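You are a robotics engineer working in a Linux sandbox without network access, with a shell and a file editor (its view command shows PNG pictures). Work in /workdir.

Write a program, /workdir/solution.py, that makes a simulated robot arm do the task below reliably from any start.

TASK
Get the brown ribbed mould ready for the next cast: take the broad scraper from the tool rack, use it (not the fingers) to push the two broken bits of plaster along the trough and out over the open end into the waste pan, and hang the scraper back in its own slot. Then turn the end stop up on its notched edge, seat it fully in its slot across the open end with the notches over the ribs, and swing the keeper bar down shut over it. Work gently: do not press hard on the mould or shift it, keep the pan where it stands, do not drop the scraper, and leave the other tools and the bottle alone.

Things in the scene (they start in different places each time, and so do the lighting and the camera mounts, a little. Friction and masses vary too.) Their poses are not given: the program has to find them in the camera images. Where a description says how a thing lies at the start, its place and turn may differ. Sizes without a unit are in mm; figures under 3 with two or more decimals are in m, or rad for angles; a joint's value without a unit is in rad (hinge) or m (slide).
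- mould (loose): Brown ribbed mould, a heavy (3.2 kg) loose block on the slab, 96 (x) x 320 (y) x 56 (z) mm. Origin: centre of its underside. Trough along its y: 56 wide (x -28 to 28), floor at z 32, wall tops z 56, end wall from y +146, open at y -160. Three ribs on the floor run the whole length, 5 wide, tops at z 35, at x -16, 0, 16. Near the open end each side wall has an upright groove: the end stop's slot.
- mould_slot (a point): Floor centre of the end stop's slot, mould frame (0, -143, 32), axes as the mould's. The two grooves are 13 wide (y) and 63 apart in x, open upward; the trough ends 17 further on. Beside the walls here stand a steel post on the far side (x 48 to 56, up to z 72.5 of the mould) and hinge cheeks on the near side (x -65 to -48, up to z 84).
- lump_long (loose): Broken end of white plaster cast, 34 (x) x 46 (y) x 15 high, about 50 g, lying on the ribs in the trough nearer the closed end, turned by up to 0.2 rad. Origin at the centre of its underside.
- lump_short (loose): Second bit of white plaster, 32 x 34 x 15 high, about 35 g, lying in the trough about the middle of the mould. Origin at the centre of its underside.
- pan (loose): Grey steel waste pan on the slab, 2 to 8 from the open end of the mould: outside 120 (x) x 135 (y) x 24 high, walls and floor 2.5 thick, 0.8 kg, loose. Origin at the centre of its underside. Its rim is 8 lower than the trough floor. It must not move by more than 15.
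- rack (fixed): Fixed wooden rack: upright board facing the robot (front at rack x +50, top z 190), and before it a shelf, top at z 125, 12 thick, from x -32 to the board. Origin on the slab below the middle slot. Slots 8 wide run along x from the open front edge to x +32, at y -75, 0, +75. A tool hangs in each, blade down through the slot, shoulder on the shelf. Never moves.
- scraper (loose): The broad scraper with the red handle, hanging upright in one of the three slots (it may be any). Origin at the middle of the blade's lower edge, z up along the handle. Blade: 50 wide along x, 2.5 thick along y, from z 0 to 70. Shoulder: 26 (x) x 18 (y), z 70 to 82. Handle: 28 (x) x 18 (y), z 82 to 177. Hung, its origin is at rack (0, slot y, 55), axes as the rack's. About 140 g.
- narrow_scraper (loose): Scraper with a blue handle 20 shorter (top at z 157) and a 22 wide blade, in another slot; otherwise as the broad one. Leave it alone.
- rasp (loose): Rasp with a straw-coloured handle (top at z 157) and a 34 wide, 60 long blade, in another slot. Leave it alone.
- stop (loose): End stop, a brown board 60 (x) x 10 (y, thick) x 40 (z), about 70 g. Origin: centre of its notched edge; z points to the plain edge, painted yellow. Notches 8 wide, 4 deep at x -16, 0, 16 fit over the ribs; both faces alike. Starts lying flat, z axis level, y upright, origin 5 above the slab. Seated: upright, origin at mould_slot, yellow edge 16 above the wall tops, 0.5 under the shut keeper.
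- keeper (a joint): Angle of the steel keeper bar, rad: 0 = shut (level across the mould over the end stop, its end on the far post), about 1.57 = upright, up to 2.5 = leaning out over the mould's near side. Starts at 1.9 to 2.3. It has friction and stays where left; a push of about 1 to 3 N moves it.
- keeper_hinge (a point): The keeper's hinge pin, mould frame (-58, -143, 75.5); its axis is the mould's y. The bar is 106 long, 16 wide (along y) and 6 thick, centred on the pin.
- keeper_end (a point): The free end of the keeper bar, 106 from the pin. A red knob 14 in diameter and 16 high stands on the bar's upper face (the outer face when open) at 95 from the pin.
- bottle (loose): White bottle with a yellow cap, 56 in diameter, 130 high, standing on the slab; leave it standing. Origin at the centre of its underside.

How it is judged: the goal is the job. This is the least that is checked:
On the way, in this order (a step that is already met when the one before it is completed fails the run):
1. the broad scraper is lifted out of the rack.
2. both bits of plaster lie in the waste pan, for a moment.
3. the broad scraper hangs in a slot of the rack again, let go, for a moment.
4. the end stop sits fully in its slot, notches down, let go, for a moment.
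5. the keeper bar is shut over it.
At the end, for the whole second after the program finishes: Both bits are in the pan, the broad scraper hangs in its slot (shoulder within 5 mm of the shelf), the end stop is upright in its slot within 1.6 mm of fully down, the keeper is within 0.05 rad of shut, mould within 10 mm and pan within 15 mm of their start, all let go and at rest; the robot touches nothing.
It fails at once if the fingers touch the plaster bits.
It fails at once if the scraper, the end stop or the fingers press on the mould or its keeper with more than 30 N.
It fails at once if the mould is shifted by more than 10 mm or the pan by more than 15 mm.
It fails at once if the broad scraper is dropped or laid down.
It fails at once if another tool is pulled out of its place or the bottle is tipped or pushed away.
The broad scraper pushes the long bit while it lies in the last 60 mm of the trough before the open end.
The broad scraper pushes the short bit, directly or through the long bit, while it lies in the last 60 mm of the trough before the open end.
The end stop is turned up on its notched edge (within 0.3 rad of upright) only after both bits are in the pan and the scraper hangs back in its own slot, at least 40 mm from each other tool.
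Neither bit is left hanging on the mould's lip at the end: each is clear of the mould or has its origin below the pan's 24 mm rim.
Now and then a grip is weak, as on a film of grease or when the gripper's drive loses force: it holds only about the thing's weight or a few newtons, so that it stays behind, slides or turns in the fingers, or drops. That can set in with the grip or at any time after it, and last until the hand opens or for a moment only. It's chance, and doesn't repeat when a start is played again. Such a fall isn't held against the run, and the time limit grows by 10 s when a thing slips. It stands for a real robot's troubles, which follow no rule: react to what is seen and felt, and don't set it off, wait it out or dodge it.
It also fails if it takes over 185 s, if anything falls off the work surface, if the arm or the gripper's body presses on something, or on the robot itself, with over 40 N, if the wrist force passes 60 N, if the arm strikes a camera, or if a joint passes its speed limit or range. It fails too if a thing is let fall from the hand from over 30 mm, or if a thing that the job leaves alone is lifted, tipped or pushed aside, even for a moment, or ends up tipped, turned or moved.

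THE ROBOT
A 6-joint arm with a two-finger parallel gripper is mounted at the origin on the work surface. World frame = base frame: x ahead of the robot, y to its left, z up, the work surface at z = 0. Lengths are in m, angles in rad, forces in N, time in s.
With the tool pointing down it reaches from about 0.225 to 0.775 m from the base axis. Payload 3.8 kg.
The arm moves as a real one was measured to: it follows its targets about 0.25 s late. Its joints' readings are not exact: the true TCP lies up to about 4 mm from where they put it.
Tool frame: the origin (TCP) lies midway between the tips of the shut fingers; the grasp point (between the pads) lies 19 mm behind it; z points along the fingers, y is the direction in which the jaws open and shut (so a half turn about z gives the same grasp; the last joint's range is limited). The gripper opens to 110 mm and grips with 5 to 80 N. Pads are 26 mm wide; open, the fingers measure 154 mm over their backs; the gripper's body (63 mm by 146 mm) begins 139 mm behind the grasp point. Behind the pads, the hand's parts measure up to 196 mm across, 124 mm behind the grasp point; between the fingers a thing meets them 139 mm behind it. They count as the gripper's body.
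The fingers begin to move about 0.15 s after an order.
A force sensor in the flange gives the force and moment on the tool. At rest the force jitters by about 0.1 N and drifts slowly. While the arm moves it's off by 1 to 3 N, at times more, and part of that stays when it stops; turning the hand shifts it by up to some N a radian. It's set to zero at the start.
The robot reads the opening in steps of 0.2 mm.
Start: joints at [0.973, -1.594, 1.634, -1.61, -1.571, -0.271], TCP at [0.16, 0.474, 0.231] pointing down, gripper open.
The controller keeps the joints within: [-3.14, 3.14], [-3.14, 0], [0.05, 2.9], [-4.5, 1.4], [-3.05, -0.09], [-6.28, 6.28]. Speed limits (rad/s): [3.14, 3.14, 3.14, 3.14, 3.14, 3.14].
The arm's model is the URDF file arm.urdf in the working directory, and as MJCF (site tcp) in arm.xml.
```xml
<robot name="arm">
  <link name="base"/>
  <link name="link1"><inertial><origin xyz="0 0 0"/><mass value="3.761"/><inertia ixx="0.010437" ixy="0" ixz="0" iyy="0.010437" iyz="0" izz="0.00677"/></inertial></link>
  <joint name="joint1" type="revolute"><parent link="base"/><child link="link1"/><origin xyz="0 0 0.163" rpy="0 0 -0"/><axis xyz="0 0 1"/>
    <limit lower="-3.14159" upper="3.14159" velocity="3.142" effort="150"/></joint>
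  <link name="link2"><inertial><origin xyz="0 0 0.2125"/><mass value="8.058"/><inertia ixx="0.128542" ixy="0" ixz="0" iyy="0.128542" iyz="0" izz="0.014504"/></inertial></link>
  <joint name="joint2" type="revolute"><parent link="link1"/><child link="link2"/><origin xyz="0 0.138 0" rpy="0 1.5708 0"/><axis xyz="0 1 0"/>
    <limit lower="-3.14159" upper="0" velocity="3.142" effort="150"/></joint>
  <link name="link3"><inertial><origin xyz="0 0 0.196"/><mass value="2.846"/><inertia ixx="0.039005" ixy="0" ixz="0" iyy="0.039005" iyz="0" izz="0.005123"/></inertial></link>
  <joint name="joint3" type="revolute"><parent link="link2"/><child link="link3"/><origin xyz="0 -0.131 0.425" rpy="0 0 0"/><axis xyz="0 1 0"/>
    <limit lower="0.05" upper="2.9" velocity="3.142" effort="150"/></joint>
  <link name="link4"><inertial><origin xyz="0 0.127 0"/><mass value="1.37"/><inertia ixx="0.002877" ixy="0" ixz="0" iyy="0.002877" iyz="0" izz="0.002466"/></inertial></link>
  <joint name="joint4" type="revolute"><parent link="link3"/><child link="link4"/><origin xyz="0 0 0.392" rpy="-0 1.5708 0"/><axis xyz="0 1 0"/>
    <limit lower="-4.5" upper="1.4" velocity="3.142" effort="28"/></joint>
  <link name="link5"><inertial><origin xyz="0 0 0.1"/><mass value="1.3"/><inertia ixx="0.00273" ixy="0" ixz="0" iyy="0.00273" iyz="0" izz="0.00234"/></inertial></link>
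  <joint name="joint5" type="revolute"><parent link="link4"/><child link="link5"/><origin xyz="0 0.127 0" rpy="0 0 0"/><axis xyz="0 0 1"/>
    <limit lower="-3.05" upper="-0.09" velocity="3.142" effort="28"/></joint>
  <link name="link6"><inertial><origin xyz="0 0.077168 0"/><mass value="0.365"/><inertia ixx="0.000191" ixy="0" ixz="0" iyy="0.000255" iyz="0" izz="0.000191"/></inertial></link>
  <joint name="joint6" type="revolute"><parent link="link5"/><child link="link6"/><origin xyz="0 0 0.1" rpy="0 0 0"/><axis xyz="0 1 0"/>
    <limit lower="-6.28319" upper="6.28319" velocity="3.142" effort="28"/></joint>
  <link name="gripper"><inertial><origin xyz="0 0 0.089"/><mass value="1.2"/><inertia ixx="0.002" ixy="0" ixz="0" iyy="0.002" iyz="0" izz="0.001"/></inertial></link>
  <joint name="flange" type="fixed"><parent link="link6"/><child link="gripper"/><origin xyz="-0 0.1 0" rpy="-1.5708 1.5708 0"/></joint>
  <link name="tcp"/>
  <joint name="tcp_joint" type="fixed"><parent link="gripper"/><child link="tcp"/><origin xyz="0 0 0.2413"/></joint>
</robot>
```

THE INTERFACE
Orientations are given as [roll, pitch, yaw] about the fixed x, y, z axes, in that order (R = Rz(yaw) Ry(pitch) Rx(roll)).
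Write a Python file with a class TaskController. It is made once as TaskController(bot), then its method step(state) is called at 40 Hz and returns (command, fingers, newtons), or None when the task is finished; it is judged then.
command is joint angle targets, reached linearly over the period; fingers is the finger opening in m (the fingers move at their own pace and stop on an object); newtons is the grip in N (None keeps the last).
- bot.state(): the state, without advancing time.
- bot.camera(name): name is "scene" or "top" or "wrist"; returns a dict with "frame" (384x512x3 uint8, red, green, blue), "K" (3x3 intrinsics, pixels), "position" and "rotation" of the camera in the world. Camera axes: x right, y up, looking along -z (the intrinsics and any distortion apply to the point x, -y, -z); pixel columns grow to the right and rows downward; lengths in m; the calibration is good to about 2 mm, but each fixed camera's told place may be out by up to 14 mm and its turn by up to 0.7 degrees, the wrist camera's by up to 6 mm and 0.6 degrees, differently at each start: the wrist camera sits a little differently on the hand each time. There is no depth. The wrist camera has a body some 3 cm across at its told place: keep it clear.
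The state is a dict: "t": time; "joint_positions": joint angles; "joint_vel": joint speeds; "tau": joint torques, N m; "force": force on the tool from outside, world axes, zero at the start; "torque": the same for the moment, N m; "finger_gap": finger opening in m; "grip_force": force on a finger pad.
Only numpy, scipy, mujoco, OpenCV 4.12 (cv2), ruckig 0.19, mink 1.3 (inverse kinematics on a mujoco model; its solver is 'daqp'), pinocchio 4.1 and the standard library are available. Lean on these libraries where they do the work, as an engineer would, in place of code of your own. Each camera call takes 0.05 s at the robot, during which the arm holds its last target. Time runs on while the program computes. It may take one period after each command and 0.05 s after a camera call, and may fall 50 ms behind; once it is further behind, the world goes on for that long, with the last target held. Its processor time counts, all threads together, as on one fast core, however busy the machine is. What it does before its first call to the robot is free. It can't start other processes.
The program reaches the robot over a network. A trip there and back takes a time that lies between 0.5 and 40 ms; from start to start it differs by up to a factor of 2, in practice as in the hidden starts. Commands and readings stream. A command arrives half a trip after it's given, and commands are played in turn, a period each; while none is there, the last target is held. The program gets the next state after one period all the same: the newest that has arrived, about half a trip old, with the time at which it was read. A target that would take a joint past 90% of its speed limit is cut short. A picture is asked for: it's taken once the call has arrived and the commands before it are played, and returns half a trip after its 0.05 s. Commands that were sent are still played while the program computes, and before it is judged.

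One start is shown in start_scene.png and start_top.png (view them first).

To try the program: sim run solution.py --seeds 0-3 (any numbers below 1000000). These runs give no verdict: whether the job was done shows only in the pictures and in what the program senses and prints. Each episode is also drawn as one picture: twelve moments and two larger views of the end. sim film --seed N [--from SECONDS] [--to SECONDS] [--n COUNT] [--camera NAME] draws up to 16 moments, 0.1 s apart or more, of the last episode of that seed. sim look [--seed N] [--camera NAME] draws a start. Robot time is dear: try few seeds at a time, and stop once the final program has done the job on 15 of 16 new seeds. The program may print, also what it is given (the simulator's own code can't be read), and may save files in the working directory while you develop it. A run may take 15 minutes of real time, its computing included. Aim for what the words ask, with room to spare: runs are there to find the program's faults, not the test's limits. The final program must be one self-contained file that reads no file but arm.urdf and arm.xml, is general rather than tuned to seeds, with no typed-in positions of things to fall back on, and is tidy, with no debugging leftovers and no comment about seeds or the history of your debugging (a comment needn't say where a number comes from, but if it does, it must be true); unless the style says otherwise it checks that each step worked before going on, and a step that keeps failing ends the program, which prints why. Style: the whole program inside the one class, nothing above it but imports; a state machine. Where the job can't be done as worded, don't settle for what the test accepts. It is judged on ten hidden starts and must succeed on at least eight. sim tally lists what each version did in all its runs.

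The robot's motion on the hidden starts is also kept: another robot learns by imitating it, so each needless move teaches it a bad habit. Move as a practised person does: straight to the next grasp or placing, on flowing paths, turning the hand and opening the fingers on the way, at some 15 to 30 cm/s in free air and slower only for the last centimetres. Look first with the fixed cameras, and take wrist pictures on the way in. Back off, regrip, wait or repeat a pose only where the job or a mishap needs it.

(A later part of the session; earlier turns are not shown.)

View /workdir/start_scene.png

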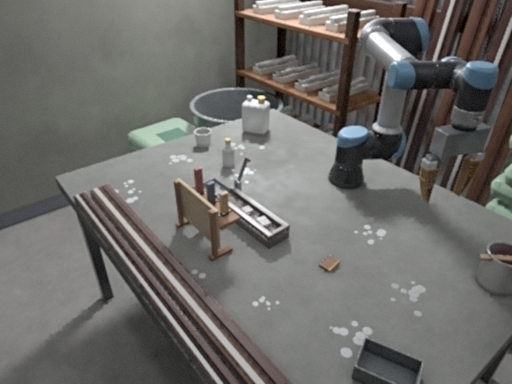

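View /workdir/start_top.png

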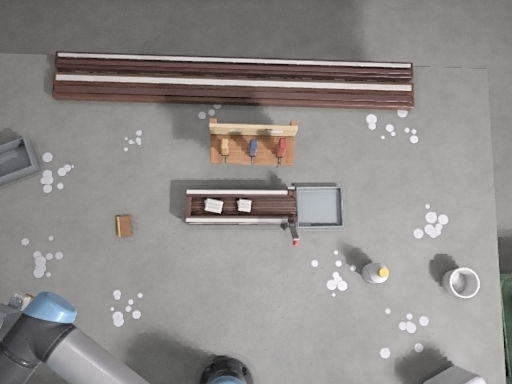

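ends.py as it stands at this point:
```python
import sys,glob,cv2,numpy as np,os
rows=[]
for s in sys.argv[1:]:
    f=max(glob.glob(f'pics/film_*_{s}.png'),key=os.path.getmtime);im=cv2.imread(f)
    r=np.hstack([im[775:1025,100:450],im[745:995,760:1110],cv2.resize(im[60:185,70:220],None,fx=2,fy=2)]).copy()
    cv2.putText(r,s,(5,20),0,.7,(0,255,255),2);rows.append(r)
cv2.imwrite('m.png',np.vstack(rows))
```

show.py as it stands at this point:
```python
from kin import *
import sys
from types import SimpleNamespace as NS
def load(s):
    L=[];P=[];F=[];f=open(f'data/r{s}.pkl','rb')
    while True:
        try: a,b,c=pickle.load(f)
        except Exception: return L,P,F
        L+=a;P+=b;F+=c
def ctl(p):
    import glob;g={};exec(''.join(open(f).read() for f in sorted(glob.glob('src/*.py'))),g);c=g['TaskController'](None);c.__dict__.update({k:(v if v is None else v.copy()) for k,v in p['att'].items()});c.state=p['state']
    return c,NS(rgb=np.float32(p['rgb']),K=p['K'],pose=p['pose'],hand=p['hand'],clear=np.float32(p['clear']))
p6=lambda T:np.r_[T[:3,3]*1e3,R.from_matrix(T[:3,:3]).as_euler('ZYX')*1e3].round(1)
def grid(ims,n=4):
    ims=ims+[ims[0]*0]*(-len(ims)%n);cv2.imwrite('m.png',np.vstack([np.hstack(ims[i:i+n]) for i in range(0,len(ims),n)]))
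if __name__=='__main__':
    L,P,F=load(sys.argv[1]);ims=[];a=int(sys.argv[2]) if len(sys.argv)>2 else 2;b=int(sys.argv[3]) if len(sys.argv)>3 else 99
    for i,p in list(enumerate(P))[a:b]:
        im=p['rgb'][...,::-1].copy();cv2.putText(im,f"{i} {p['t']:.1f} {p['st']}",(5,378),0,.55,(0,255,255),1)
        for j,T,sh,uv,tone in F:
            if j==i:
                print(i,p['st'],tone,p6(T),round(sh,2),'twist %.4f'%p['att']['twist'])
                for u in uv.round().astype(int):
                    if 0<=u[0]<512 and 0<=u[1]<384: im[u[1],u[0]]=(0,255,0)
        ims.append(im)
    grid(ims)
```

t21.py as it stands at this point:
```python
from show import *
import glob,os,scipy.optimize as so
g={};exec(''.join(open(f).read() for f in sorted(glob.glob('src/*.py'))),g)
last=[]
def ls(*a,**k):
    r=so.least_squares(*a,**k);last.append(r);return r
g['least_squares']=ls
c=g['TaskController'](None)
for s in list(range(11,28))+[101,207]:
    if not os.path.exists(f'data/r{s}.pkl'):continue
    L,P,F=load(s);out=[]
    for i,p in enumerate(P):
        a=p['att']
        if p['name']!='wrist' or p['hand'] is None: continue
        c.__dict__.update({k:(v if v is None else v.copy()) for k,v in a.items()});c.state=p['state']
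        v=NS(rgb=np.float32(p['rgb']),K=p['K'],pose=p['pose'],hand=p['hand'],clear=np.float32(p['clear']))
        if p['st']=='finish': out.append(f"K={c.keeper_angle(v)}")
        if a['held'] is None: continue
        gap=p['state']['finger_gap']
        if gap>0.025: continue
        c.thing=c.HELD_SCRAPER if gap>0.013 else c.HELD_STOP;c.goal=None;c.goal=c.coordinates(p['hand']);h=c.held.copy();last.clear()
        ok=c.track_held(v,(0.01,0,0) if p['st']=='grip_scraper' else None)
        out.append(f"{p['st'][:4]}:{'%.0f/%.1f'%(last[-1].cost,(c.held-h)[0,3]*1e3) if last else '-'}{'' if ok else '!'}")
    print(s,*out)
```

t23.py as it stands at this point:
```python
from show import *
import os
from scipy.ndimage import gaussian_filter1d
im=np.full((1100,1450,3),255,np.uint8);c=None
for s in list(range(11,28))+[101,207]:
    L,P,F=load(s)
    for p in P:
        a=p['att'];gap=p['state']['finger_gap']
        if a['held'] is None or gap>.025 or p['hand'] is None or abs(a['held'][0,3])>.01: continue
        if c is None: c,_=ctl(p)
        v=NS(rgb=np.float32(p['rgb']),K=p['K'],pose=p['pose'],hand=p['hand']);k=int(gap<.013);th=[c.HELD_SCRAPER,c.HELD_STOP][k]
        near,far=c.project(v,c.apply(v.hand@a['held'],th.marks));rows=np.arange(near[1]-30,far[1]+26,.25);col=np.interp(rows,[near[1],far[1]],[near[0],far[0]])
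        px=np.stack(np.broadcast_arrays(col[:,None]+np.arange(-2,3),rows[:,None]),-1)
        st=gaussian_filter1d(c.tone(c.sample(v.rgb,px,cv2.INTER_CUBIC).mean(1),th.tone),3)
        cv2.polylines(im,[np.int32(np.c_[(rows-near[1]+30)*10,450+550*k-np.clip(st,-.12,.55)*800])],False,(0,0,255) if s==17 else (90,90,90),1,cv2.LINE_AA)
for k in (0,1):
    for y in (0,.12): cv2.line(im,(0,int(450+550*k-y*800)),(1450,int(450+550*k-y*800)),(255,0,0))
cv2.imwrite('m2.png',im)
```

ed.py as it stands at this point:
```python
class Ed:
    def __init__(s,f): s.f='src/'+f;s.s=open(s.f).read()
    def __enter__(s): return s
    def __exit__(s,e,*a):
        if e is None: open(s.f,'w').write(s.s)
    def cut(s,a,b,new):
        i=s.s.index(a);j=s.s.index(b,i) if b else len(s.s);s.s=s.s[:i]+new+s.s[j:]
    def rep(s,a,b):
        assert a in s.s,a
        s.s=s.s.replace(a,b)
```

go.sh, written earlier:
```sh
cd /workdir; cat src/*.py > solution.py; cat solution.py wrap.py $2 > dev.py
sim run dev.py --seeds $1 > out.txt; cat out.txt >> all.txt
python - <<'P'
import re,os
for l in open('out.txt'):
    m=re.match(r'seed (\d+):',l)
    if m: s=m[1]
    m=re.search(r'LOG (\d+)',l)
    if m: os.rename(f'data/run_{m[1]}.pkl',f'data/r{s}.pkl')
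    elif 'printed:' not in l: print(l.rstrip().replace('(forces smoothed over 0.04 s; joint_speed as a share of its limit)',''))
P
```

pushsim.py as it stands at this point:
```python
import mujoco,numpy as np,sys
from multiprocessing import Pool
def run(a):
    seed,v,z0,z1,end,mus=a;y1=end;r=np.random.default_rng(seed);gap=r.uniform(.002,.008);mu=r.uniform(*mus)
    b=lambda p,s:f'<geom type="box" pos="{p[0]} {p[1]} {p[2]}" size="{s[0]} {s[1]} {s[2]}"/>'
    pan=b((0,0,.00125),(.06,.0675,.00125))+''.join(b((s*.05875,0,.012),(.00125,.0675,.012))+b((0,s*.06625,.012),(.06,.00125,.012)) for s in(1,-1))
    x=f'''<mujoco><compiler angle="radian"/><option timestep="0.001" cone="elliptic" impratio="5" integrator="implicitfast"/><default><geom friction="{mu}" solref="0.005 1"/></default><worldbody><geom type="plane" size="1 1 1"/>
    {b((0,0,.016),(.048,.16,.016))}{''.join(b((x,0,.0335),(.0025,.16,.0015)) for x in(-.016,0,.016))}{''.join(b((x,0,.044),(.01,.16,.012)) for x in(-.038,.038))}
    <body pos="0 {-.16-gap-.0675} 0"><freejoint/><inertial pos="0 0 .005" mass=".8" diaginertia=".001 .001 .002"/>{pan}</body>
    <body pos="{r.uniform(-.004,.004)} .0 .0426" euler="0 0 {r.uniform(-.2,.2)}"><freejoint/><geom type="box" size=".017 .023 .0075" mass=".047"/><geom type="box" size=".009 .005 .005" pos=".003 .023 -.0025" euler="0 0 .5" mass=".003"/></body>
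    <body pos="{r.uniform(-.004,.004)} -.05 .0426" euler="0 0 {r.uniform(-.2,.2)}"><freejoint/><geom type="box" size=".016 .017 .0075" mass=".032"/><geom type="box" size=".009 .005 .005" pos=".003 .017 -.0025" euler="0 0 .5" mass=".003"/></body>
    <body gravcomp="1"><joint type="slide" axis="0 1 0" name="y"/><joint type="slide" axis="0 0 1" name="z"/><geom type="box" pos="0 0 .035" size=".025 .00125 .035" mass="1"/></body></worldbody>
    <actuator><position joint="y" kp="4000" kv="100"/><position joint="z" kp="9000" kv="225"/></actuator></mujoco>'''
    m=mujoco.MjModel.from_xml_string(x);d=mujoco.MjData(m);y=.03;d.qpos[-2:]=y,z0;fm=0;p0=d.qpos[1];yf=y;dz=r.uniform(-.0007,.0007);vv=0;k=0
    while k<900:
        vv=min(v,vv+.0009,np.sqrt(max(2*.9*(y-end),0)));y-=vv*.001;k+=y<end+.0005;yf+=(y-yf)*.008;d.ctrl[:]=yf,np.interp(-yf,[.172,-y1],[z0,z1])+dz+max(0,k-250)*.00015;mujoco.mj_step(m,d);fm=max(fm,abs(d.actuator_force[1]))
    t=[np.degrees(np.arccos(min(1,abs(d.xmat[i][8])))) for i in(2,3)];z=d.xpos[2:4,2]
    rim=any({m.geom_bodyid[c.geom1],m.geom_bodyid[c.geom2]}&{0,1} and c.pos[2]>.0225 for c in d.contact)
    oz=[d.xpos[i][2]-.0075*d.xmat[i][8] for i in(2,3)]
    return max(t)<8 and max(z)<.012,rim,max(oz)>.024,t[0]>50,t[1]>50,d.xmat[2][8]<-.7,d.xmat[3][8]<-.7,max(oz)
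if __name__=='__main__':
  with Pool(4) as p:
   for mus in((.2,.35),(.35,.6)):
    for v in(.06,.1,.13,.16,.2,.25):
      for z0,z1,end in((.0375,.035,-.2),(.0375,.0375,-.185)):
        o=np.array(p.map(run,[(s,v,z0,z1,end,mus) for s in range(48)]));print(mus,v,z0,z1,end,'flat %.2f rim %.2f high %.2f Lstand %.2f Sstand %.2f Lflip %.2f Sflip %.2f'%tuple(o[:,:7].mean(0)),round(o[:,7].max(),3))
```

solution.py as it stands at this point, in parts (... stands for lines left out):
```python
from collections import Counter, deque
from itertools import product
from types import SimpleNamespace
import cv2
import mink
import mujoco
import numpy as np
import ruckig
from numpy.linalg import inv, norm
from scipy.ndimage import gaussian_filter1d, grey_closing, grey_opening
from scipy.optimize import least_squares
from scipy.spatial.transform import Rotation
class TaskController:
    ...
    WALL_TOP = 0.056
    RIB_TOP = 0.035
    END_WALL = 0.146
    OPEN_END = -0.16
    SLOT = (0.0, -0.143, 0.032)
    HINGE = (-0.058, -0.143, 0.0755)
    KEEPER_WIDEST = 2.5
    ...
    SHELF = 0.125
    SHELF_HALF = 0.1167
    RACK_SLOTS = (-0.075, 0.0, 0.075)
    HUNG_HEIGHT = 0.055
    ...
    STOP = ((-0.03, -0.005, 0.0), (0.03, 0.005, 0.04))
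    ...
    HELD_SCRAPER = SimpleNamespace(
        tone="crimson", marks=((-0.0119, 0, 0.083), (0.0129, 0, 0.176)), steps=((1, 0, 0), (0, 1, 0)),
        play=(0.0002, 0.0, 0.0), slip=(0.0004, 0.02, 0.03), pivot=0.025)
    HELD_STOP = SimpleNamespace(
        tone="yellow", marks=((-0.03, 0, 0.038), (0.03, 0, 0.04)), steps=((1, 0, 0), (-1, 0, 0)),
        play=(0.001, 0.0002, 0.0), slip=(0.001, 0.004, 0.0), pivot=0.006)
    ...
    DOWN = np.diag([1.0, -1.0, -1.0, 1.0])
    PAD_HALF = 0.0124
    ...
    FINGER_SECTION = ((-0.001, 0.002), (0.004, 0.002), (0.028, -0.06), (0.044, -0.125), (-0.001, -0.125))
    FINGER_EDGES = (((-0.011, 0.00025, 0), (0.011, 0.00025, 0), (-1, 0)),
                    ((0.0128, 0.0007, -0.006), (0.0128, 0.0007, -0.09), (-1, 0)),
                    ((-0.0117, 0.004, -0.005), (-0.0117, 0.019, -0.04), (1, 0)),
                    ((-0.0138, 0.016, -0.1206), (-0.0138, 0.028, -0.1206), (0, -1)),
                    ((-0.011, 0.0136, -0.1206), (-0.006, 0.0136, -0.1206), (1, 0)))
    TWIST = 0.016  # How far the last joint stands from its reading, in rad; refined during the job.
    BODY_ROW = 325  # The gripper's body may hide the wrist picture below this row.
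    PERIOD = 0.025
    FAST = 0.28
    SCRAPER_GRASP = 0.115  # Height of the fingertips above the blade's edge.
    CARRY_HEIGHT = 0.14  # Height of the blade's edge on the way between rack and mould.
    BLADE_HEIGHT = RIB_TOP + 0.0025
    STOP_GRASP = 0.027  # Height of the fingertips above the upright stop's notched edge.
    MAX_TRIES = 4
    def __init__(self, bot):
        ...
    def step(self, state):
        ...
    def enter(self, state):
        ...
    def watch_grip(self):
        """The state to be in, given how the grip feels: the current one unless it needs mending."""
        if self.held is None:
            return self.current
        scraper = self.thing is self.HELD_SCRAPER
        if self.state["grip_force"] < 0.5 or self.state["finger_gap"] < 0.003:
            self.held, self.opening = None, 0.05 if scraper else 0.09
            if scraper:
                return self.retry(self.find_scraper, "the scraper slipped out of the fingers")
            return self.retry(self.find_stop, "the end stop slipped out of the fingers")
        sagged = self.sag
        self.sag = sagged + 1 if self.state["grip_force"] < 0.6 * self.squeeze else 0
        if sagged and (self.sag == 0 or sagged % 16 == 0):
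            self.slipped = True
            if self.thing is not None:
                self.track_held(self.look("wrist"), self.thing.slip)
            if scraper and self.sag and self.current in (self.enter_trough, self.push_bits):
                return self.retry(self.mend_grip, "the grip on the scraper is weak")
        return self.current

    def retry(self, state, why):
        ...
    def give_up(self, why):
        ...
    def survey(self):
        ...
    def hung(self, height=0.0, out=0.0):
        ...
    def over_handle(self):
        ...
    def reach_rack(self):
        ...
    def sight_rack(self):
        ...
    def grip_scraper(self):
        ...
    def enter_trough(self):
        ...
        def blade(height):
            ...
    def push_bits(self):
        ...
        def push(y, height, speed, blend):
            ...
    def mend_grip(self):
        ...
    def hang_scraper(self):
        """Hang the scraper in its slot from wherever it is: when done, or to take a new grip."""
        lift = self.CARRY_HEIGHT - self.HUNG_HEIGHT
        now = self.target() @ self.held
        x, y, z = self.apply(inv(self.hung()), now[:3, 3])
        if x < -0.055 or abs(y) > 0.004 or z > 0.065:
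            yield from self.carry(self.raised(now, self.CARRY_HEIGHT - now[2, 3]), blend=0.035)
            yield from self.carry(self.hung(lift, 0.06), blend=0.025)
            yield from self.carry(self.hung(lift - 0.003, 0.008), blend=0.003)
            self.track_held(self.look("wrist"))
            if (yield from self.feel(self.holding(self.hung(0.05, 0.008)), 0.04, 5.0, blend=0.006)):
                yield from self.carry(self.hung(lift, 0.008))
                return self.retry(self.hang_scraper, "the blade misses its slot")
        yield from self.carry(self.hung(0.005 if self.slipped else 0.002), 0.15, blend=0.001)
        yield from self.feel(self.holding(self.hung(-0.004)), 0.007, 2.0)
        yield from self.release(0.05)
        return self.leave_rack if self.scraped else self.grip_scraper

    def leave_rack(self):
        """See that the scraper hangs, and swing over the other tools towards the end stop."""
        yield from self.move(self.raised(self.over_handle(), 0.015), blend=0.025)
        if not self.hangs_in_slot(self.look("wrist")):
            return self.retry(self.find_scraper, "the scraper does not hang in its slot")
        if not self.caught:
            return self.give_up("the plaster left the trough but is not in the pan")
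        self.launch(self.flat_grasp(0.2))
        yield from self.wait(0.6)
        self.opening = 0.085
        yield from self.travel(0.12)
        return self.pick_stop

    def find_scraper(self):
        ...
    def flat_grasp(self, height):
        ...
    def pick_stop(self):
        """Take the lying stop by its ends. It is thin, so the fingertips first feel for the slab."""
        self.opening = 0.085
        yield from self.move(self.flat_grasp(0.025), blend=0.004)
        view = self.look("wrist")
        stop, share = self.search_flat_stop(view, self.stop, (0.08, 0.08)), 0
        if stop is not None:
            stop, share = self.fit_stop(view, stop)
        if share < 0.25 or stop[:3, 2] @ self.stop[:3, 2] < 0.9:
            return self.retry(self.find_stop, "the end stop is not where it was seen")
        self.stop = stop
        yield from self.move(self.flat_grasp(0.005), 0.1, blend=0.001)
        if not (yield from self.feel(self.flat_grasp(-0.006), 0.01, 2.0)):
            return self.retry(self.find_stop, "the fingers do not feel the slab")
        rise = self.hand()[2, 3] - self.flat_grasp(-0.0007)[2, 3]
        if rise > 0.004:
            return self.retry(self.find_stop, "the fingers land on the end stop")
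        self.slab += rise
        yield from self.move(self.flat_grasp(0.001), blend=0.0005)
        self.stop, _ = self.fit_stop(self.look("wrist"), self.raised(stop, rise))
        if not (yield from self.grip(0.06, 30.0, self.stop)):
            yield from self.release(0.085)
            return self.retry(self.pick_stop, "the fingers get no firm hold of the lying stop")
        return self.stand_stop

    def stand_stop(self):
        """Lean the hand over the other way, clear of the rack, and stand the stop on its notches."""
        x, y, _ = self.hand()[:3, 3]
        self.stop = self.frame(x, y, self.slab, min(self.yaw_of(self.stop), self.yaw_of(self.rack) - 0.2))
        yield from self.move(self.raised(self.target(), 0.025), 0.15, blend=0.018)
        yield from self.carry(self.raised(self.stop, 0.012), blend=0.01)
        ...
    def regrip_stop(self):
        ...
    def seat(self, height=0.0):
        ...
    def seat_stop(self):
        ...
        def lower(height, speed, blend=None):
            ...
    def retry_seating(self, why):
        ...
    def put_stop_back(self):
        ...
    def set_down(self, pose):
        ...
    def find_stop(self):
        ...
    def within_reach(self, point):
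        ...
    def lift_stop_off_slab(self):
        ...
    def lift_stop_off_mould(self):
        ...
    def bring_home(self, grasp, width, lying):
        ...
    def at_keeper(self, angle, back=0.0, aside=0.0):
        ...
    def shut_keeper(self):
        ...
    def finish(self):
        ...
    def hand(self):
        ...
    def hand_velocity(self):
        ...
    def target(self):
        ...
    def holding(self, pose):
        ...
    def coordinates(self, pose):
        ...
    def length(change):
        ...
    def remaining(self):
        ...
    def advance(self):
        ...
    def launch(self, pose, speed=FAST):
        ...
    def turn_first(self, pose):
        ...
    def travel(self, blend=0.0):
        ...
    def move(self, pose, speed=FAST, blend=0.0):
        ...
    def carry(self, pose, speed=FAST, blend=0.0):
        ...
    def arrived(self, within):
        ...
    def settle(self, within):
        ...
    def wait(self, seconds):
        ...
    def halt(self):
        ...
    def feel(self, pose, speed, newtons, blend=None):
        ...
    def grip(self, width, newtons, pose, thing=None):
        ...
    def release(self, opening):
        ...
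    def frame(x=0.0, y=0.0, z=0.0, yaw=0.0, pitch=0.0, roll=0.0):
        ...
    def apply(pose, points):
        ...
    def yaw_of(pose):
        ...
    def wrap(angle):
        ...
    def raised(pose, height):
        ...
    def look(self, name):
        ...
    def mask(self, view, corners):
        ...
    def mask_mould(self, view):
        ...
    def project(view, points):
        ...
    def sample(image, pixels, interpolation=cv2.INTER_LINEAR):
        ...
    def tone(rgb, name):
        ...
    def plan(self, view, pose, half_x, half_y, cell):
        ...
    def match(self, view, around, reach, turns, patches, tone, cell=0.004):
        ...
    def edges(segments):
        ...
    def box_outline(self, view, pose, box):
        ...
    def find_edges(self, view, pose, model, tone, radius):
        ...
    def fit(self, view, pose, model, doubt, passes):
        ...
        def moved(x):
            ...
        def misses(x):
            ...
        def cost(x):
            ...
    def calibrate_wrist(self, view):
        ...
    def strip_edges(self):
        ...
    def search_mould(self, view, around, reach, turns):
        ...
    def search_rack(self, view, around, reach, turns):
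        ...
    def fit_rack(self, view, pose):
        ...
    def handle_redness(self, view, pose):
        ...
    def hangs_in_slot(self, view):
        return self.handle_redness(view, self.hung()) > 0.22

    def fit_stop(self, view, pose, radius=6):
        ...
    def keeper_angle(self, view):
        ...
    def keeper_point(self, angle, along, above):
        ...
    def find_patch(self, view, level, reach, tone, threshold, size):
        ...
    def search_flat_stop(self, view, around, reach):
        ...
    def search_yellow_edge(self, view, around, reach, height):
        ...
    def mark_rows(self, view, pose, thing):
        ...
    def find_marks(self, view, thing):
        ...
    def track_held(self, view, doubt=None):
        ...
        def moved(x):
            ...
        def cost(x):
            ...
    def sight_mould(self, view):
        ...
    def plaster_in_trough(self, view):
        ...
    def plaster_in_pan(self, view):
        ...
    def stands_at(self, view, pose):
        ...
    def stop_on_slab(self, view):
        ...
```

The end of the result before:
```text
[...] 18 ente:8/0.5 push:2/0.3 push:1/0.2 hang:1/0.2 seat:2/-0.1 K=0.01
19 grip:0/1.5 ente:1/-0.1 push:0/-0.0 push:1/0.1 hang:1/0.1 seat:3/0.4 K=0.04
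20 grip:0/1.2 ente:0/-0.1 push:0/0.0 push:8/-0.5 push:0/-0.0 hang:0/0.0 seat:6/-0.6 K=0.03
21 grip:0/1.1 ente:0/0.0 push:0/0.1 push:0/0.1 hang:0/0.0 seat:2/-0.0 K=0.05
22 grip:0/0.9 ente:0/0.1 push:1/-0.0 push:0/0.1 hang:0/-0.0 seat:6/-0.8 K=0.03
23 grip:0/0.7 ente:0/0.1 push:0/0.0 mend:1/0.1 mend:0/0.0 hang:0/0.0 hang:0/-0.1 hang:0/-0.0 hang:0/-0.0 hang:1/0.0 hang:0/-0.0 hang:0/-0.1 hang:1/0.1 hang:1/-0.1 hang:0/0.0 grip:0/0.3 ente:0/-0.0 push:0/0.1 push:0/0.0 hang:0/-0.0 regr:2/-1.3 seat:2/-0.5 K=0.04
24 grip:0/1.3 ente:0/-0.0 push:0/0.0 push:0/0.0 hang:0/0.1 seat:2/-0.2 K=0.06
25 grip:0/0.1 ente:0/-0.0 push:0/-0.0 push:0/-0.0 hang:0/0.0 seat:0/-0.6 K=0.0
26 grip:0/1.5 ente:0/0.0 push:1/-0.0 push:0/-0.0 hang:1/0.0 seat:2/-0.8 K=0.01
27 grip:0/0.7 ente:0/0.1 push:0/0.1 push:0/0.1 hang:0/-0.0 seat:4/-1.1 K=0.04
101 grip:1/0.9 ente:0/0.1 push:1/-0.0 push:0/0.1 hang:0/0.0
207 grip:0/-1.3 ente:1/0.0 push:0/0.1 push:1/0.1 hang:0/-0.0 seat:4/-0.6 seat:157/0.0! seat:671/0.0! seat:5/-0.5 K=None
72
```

```bash
cd /workdir && cat src/*.py > solution.py; md5sum solution.py; awk 'length>110' solution.py; (sim run solution.py --seeds 207; sim run solution.py --seeds 300-304) 2>&1 | grep -v -e leak -e nanobind -e drawn | sed 's/(forces smoothed.*limit)//' | tee final3.txt; python ends.py 207 300 301 302 303 304
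```

View /workdir/m.png

```text
38c500956f9f2eb871c91d8f1f128a06  solution.py
seed 207: ran (39.25 s)
  peaks : {'wrist_N': 11.3, 'joint_speed': 0.67}
  printed:
    37.8 s: the mould is ready
1 run
seed 300: ran (40.1 s)
  peaks : {'wrist_N': 9.83, 'joint_speed': 0.67}
  printed:
    38.7 s: the mould is ready
seed 301: ran (42.23 s)
  peaks : {'wrist_N': 10.6, 'joint_speed': 0.67}
  printed:
    16.2 s: the scraper does not hang in its slot; trying again
    40.8 s: the mould is ready
seed 302: ran (39.23 s)
  peaks : {'wrist_N': 10.55, 'joint_speed': 0.65}
  printed:
    37.8 s: the mould is ready
seed 303: ran (39.19 s)
  peaks : {'wrist_N': 11.12, 'joint_speed': 0.66}
  printed:
    37.8 s: the mould is ready
seed 304: ran (38.59 s)
  peaks : {'wrist_N': 12.2, 'joint_speed': 0.82}
  printed:
    37.2 s: the mould is ready
5 run
```

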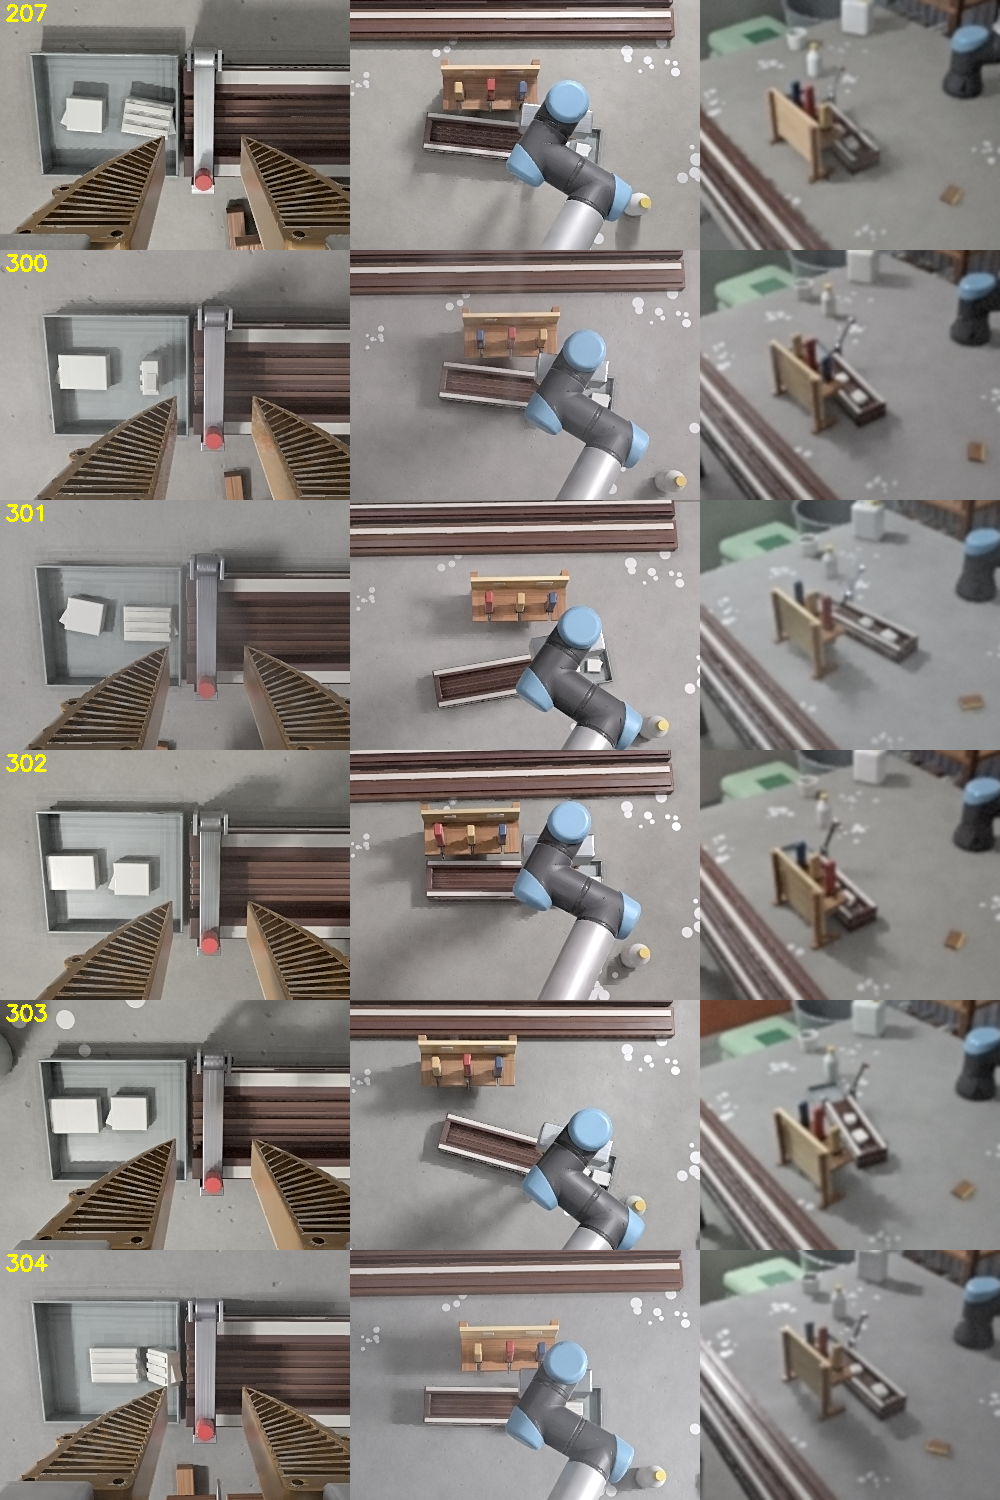

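```bash
cd /workdir && bash go.sh 301; cat > t24.py <<'P'
from show import *
from itertools import product
c=None;ims=[]
for s in list(range(11,28))+[101,207,301]:
    L,P,F=load(s);out=[]
    for p in P:
        if p['hand'] is None: continue
        if c is None: c,_=ctl(p)
        c.__dict__.update({k:(v if v is None else v.copy()) for k,v in p['att'].items()});c.state=p['state']
        v=NS(rgb=np.float32(p['rgb']),K=p['K'],pose=p['pose'],hand=p['hand'],clear=np.float32(p['clear']))
        def yel(pose):
            near=list(product((-.003,0,.003),repeat=3));ends=c.apply(pose,np.add([[(-.026,0,.04)],[(.026,0,.04)]],near))
            return c.tone(c.sample(v.rgb,c.project(v,ends)),'yellow').max(1).min()
        if p['st'] in('leave_rack','find_scraper'):
            out.append('red %.2f (beside %.2f)'%(c.handle_redness(v,c.hung()),max(c.handle_redness(v,c.hung()@c.frame(y=y)) for y in(-.02,.02))))
        if p['st']=='stand_stop' and c.held is None: out.append('stand %.2f'%yel(c.stop))
        if p['st']=='seat_stop' and c.held is None: out.append('seat %.2f'%yel(c.seat()))
        if s==301 and p['st'] in('leave_rack','find_scraper','push_bits'): ims.append(p['rgb'][...,::-1])
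    print(s,*out)
grid(ims,2)
P
python t24.py 2>&1 | grep -v -e leak -e nanobind; sed -i 's/\[101,207\]/[101,207,301]/;s/s==17/s==301/' t21.py t23.py; python t21.py 2>&1 | grep ^301; python t23.py 2>/dev/null
```

View /workdir/m.png

```text
seed 301: ran (40.65 s)
  peaks : {'wrist_N': 10.6, 'joint_speed': 0.67}
    16.2 s: the scraper does not hang in its slot; trying again
    39.2 s: the mould is ready
1 run
11 red 0.43 (beside 0.10) stand 0.28 seat 0.28
12 red 0.42 (beside 0.10) stand 0.32 seat 0.26
13 red 0.41 (beside 0.08) stand 0.26 seat 0.24
14 red 0.36 (beside 0.06) stand 0.26 seat 0.23
15 red 0.39 (beside 0.09) stand 0.32 seat 0.27
16 red 0.36 (beside 0.09) stand 0.27 seat 0.24
17 red 0.35 (beside 0.04) stand 0.32 seat 0.29
18 red 0.43 (beside 0.10) stand 0.34 seat 0.28
19 red 0.41 (beside 0.08) seat 0.29
20 red 0.36 (beside 0.11) stand 0.30 stand 0.33 seat 0.31
21 red 0.37 (beside 0.08) stand 0.29 stand 0.28 seat 0.27
22 red 0.39 (beside 0.08) stand 0.31 stand 0.31 seat 0.28
23 red 0.37 (beside 0.06) stand 0.33 seat 0.29
24 red 0.37 (beside 0.05) stand 0.30 seat 0.28
25 red 0.42 (beside 0.07) stand 0.30 seat 0.23
26 red 0.42 (beside 0.08) stand 0.28 seat 0.22
27 red 0.34 (beside 0.08) stand 0.31 seat 0.27
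101 red 0.36 (beside 0.07)
207 red 0.43 (beside 0.10) stand 0.29 seat 0.23
301 red 0.21 (beside 0.08) red 0.31 (beside 0.08) red 0.31 (beside 0.08) stand 0.26 seat 0.25
301 grip:0/1.2 ente:1/0.1 push:0/0.0 push:-! hang:0/-0.0 seat:0/-0.3 K=0.07
```

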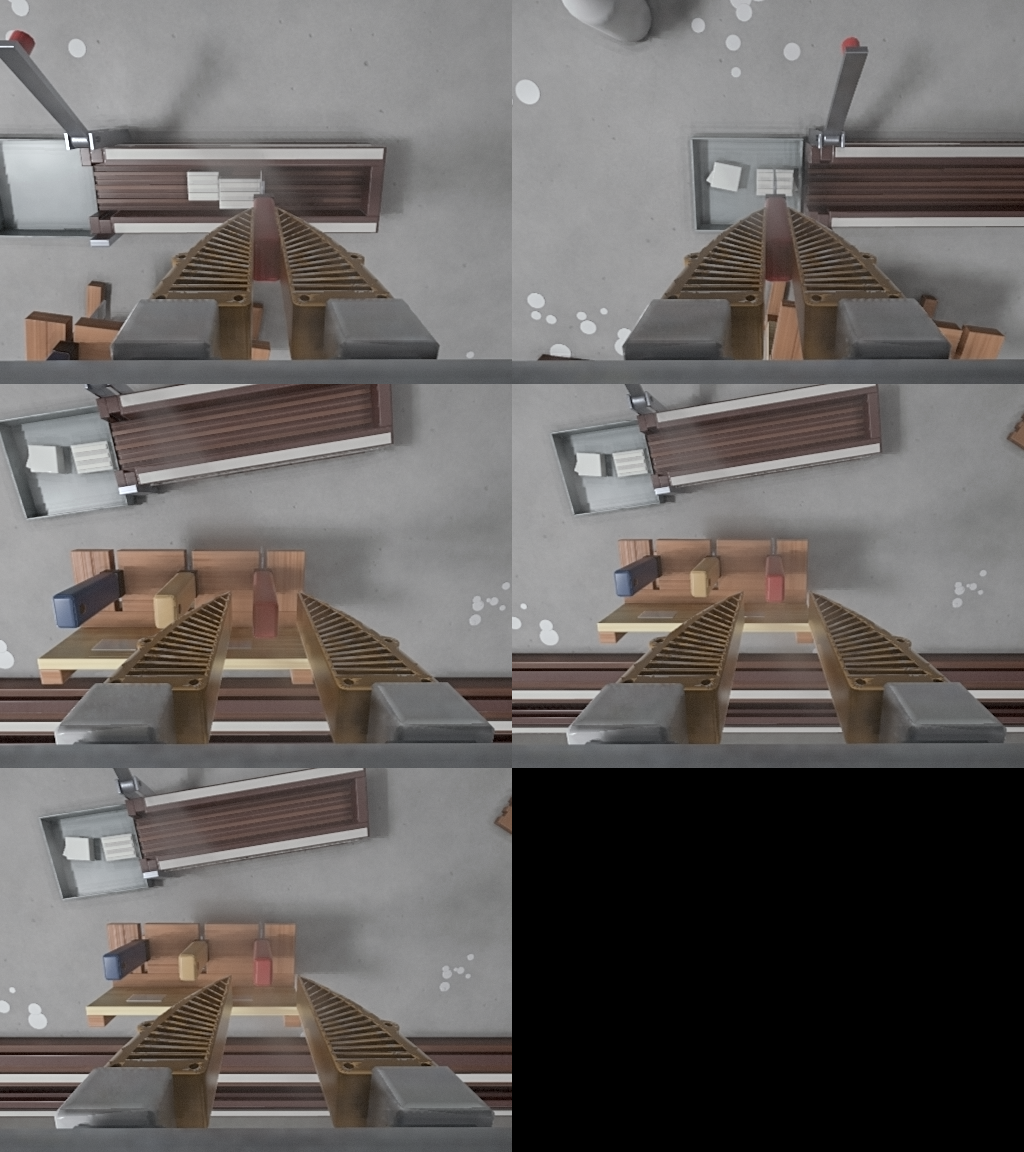

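View /workdir/m2.png

```bash
cd /workdir && grep -n -A26 'def find_marks' src/4_vision.py
```

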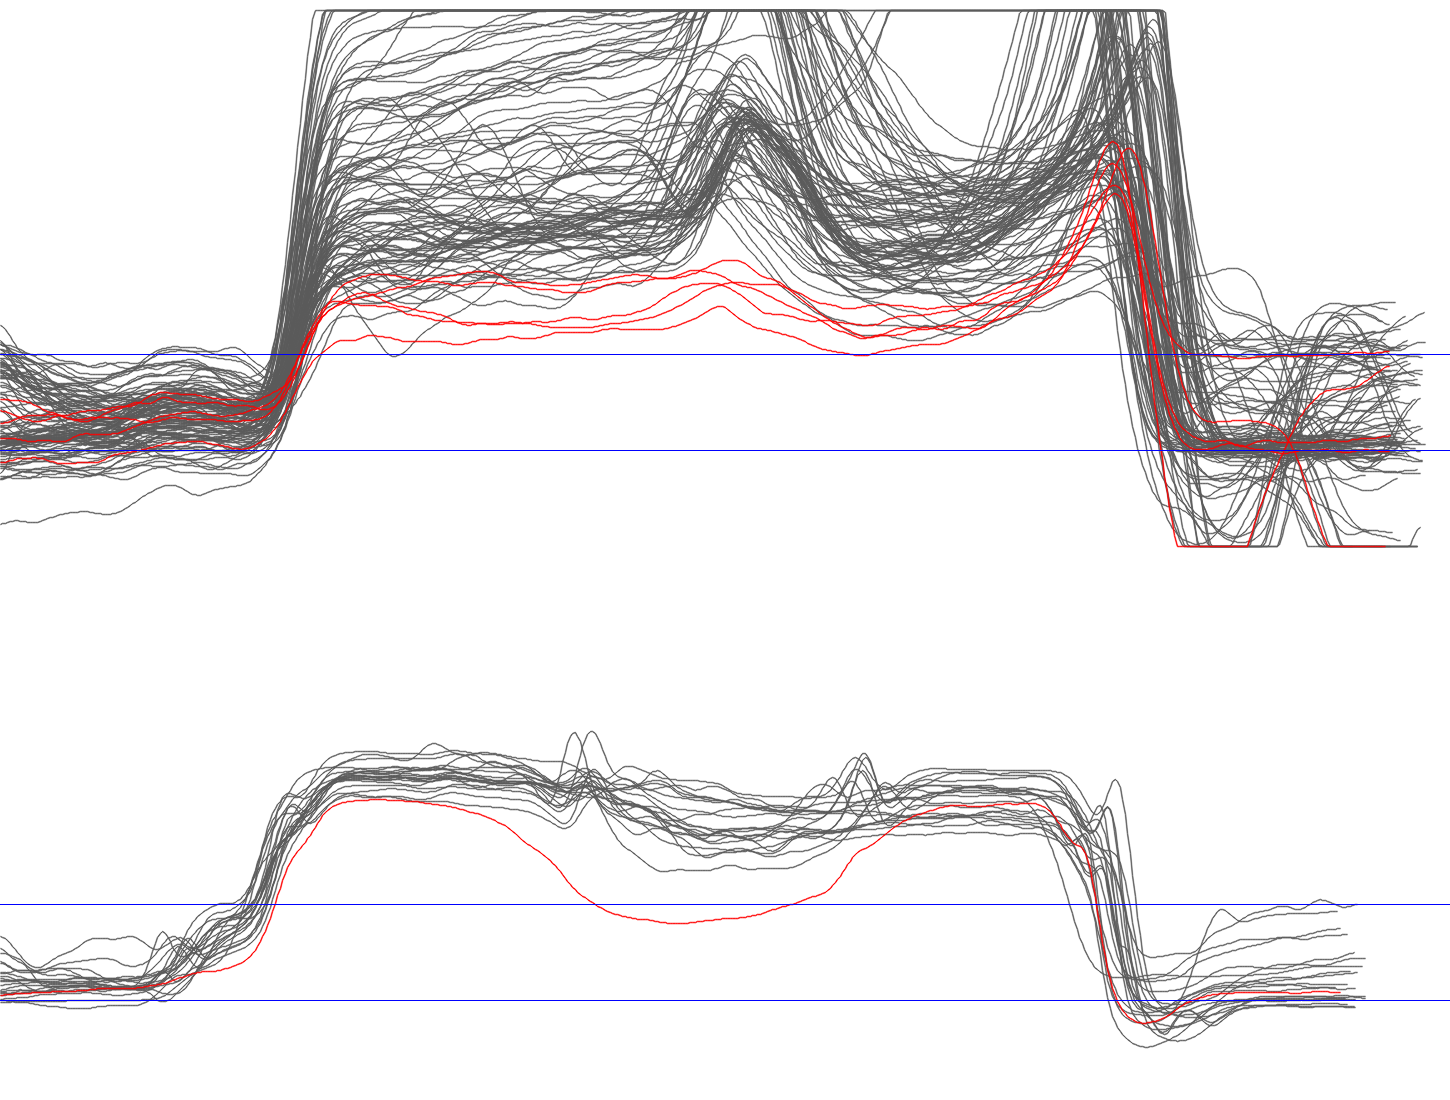

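```text
330:    def find_marks(self, view, thing):
331-        """The rows at which the held thing's colour begins and ends between the fingers, or None."""
332-        near, far = self.project(view, self.apply(view.hand @ self.held, thing.marks))
333-        rows = np.arange(near[1] - 30, far[1] + 26, 0.25)
334-        columns = np.interp(rows, [near[1], far[1]], [near[0], far[0]])
335-        pixels = np.stack(np.broadcast_arrays(columns[:, None] + np.arange(-2, 3), rows[:, None]), -1)
336-        colours = self.sample(view.rgb, pixels, cv2.INTER_CUBIC).mean(1)
337-        strength = gaussian_filter1d(self.tone(colours, thing.tone), 3)
338-        pale = grey_closing(strength, 33) < 0.12  # Closing bridges patches of glare.
339-        found = []
340-        for outward, weights in zip((-1, 1), thing.steps):
341-            half = outward * (rows - (near[1] + far[1]) / 2) > 8
342-            peak = np.argmax(np.where(half, strength, 0))
343-            if strength[peak] < 0.16:
344-                return None
345-            past = outward * (rows - rows[peak])
346-            faded = np.min(past[(past > 0) & pale], initial=past.max())
347-            fall = -outward * np.gradient(np.maximum(strength, 0.08)) * half
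348-            end = rows[np.argmax(np.where((faded - 29 < past) & (past < faded + 1), fall, -np.inf))]
349-            step = gaussian_filter1d(np.log(colours + 20) @ weights, 4, order=1).clip(min=1e-6)
350-            found.append(rows[np.argmax(step * np.exp(-((rows - end + outward) / 3) ** 2))])
351-        return np.array(found)
352-
353-    def track_held(self, view, doubt=None):
354-        """Measure where the held thing is in the fingers, and steer the hand to make up for it."""
355-        thing = self.thing
356-        rows = self.find_marks(view, thing)
```

```bash
cd /workdir && python t21.py 2>/dev/null > a.txt; python - <<'P'
from ed import Ed
with Ed('4_vision.py') as e:
    e.rep("        pale = grey_closing(strength, 33) < 0.12  # Closing bridges patches of glare.\n","        bridged = grey_closing(strength, 33)  # Patches of glare do not end the colour.\n")
    e.rep('''            if strength[peak] < 0.16:
                return None
''','''            if strength[peak] < 0.1:
                return None
            pale = min(0.12, 0.55 * strength[peak])
''')
    e.rep("(past > 0) & pale]","(past > 0) & (bridged < pale)]")
    e.rep("np.maximum(strength, 0.08)","np.maximum(strength, 2 / 3 * pale)")
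    e.rep("self.hung()) > 0.22","self.hung()) > 0.16")
P
python t21.py 2>/dev/null > b.txt; diff a.txt b.txt; cat src/*.py > solution.py; md5sum solution.py; awk 'length>110' solution.py; sim run solution.py --seeds 400-405 2>&1 | grep -v -e leak -e nanobind -e drawn | sed 's/(forces smoothed.*limit)//' | tee final4.txt; python ends.py 400 401 402 403 404 405
```

View /workdir/m.png

```text
20c20
< 301 grip:0/1.2 ente:1/0.1 push:0/0.0 push:-! hang:0/-0.0 seat:0/-0.3 K=0.07
---
> 301 grip:0/1.2 ente:1/0.1 push:0/0.0 push:0/0.1 hang:0/-0.0 seat:0/-0.3 K=0.07
d4a6f02fb400848ec8a78e2d0a918145  solution.py
seed 400: ran (40.74 s)
  peaks : {'wrist_N': 8.78, 'joint_speed': 0.68}
  printed:
    39.3 s: the mould is ready
seed 401: ran (39.66 s)
  peaks : {'wrist_N': 12.34, 'joint_speed': 0.68}
  printed:
    38.3 s: the mould is ready
seed 402: ran (39.58 s)
  peaks : {'wrist_N': 11.47, 'joint_speed': 0.67}
  printed:
    38.2 s: the mould is ready
seed 403: ran (39.31 s)
  peaks : {'wrist_N': 12.58, 'joint_speed': 0.67}
  printed:
    37.9 s: the mould is ready
seed 404: ran (38.96 s)
  peaks : {'wrist_N': 10.95, 'joint_speed': 0.84}
  printed:
    37.6 s: the mould is ready
seed 405: ran (41.28 s)
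  peaks : {'wrist_N': 8.93, 'joint_speed': 0.67}
  printed:
    39.9 s: the mould is ready
6 run
```

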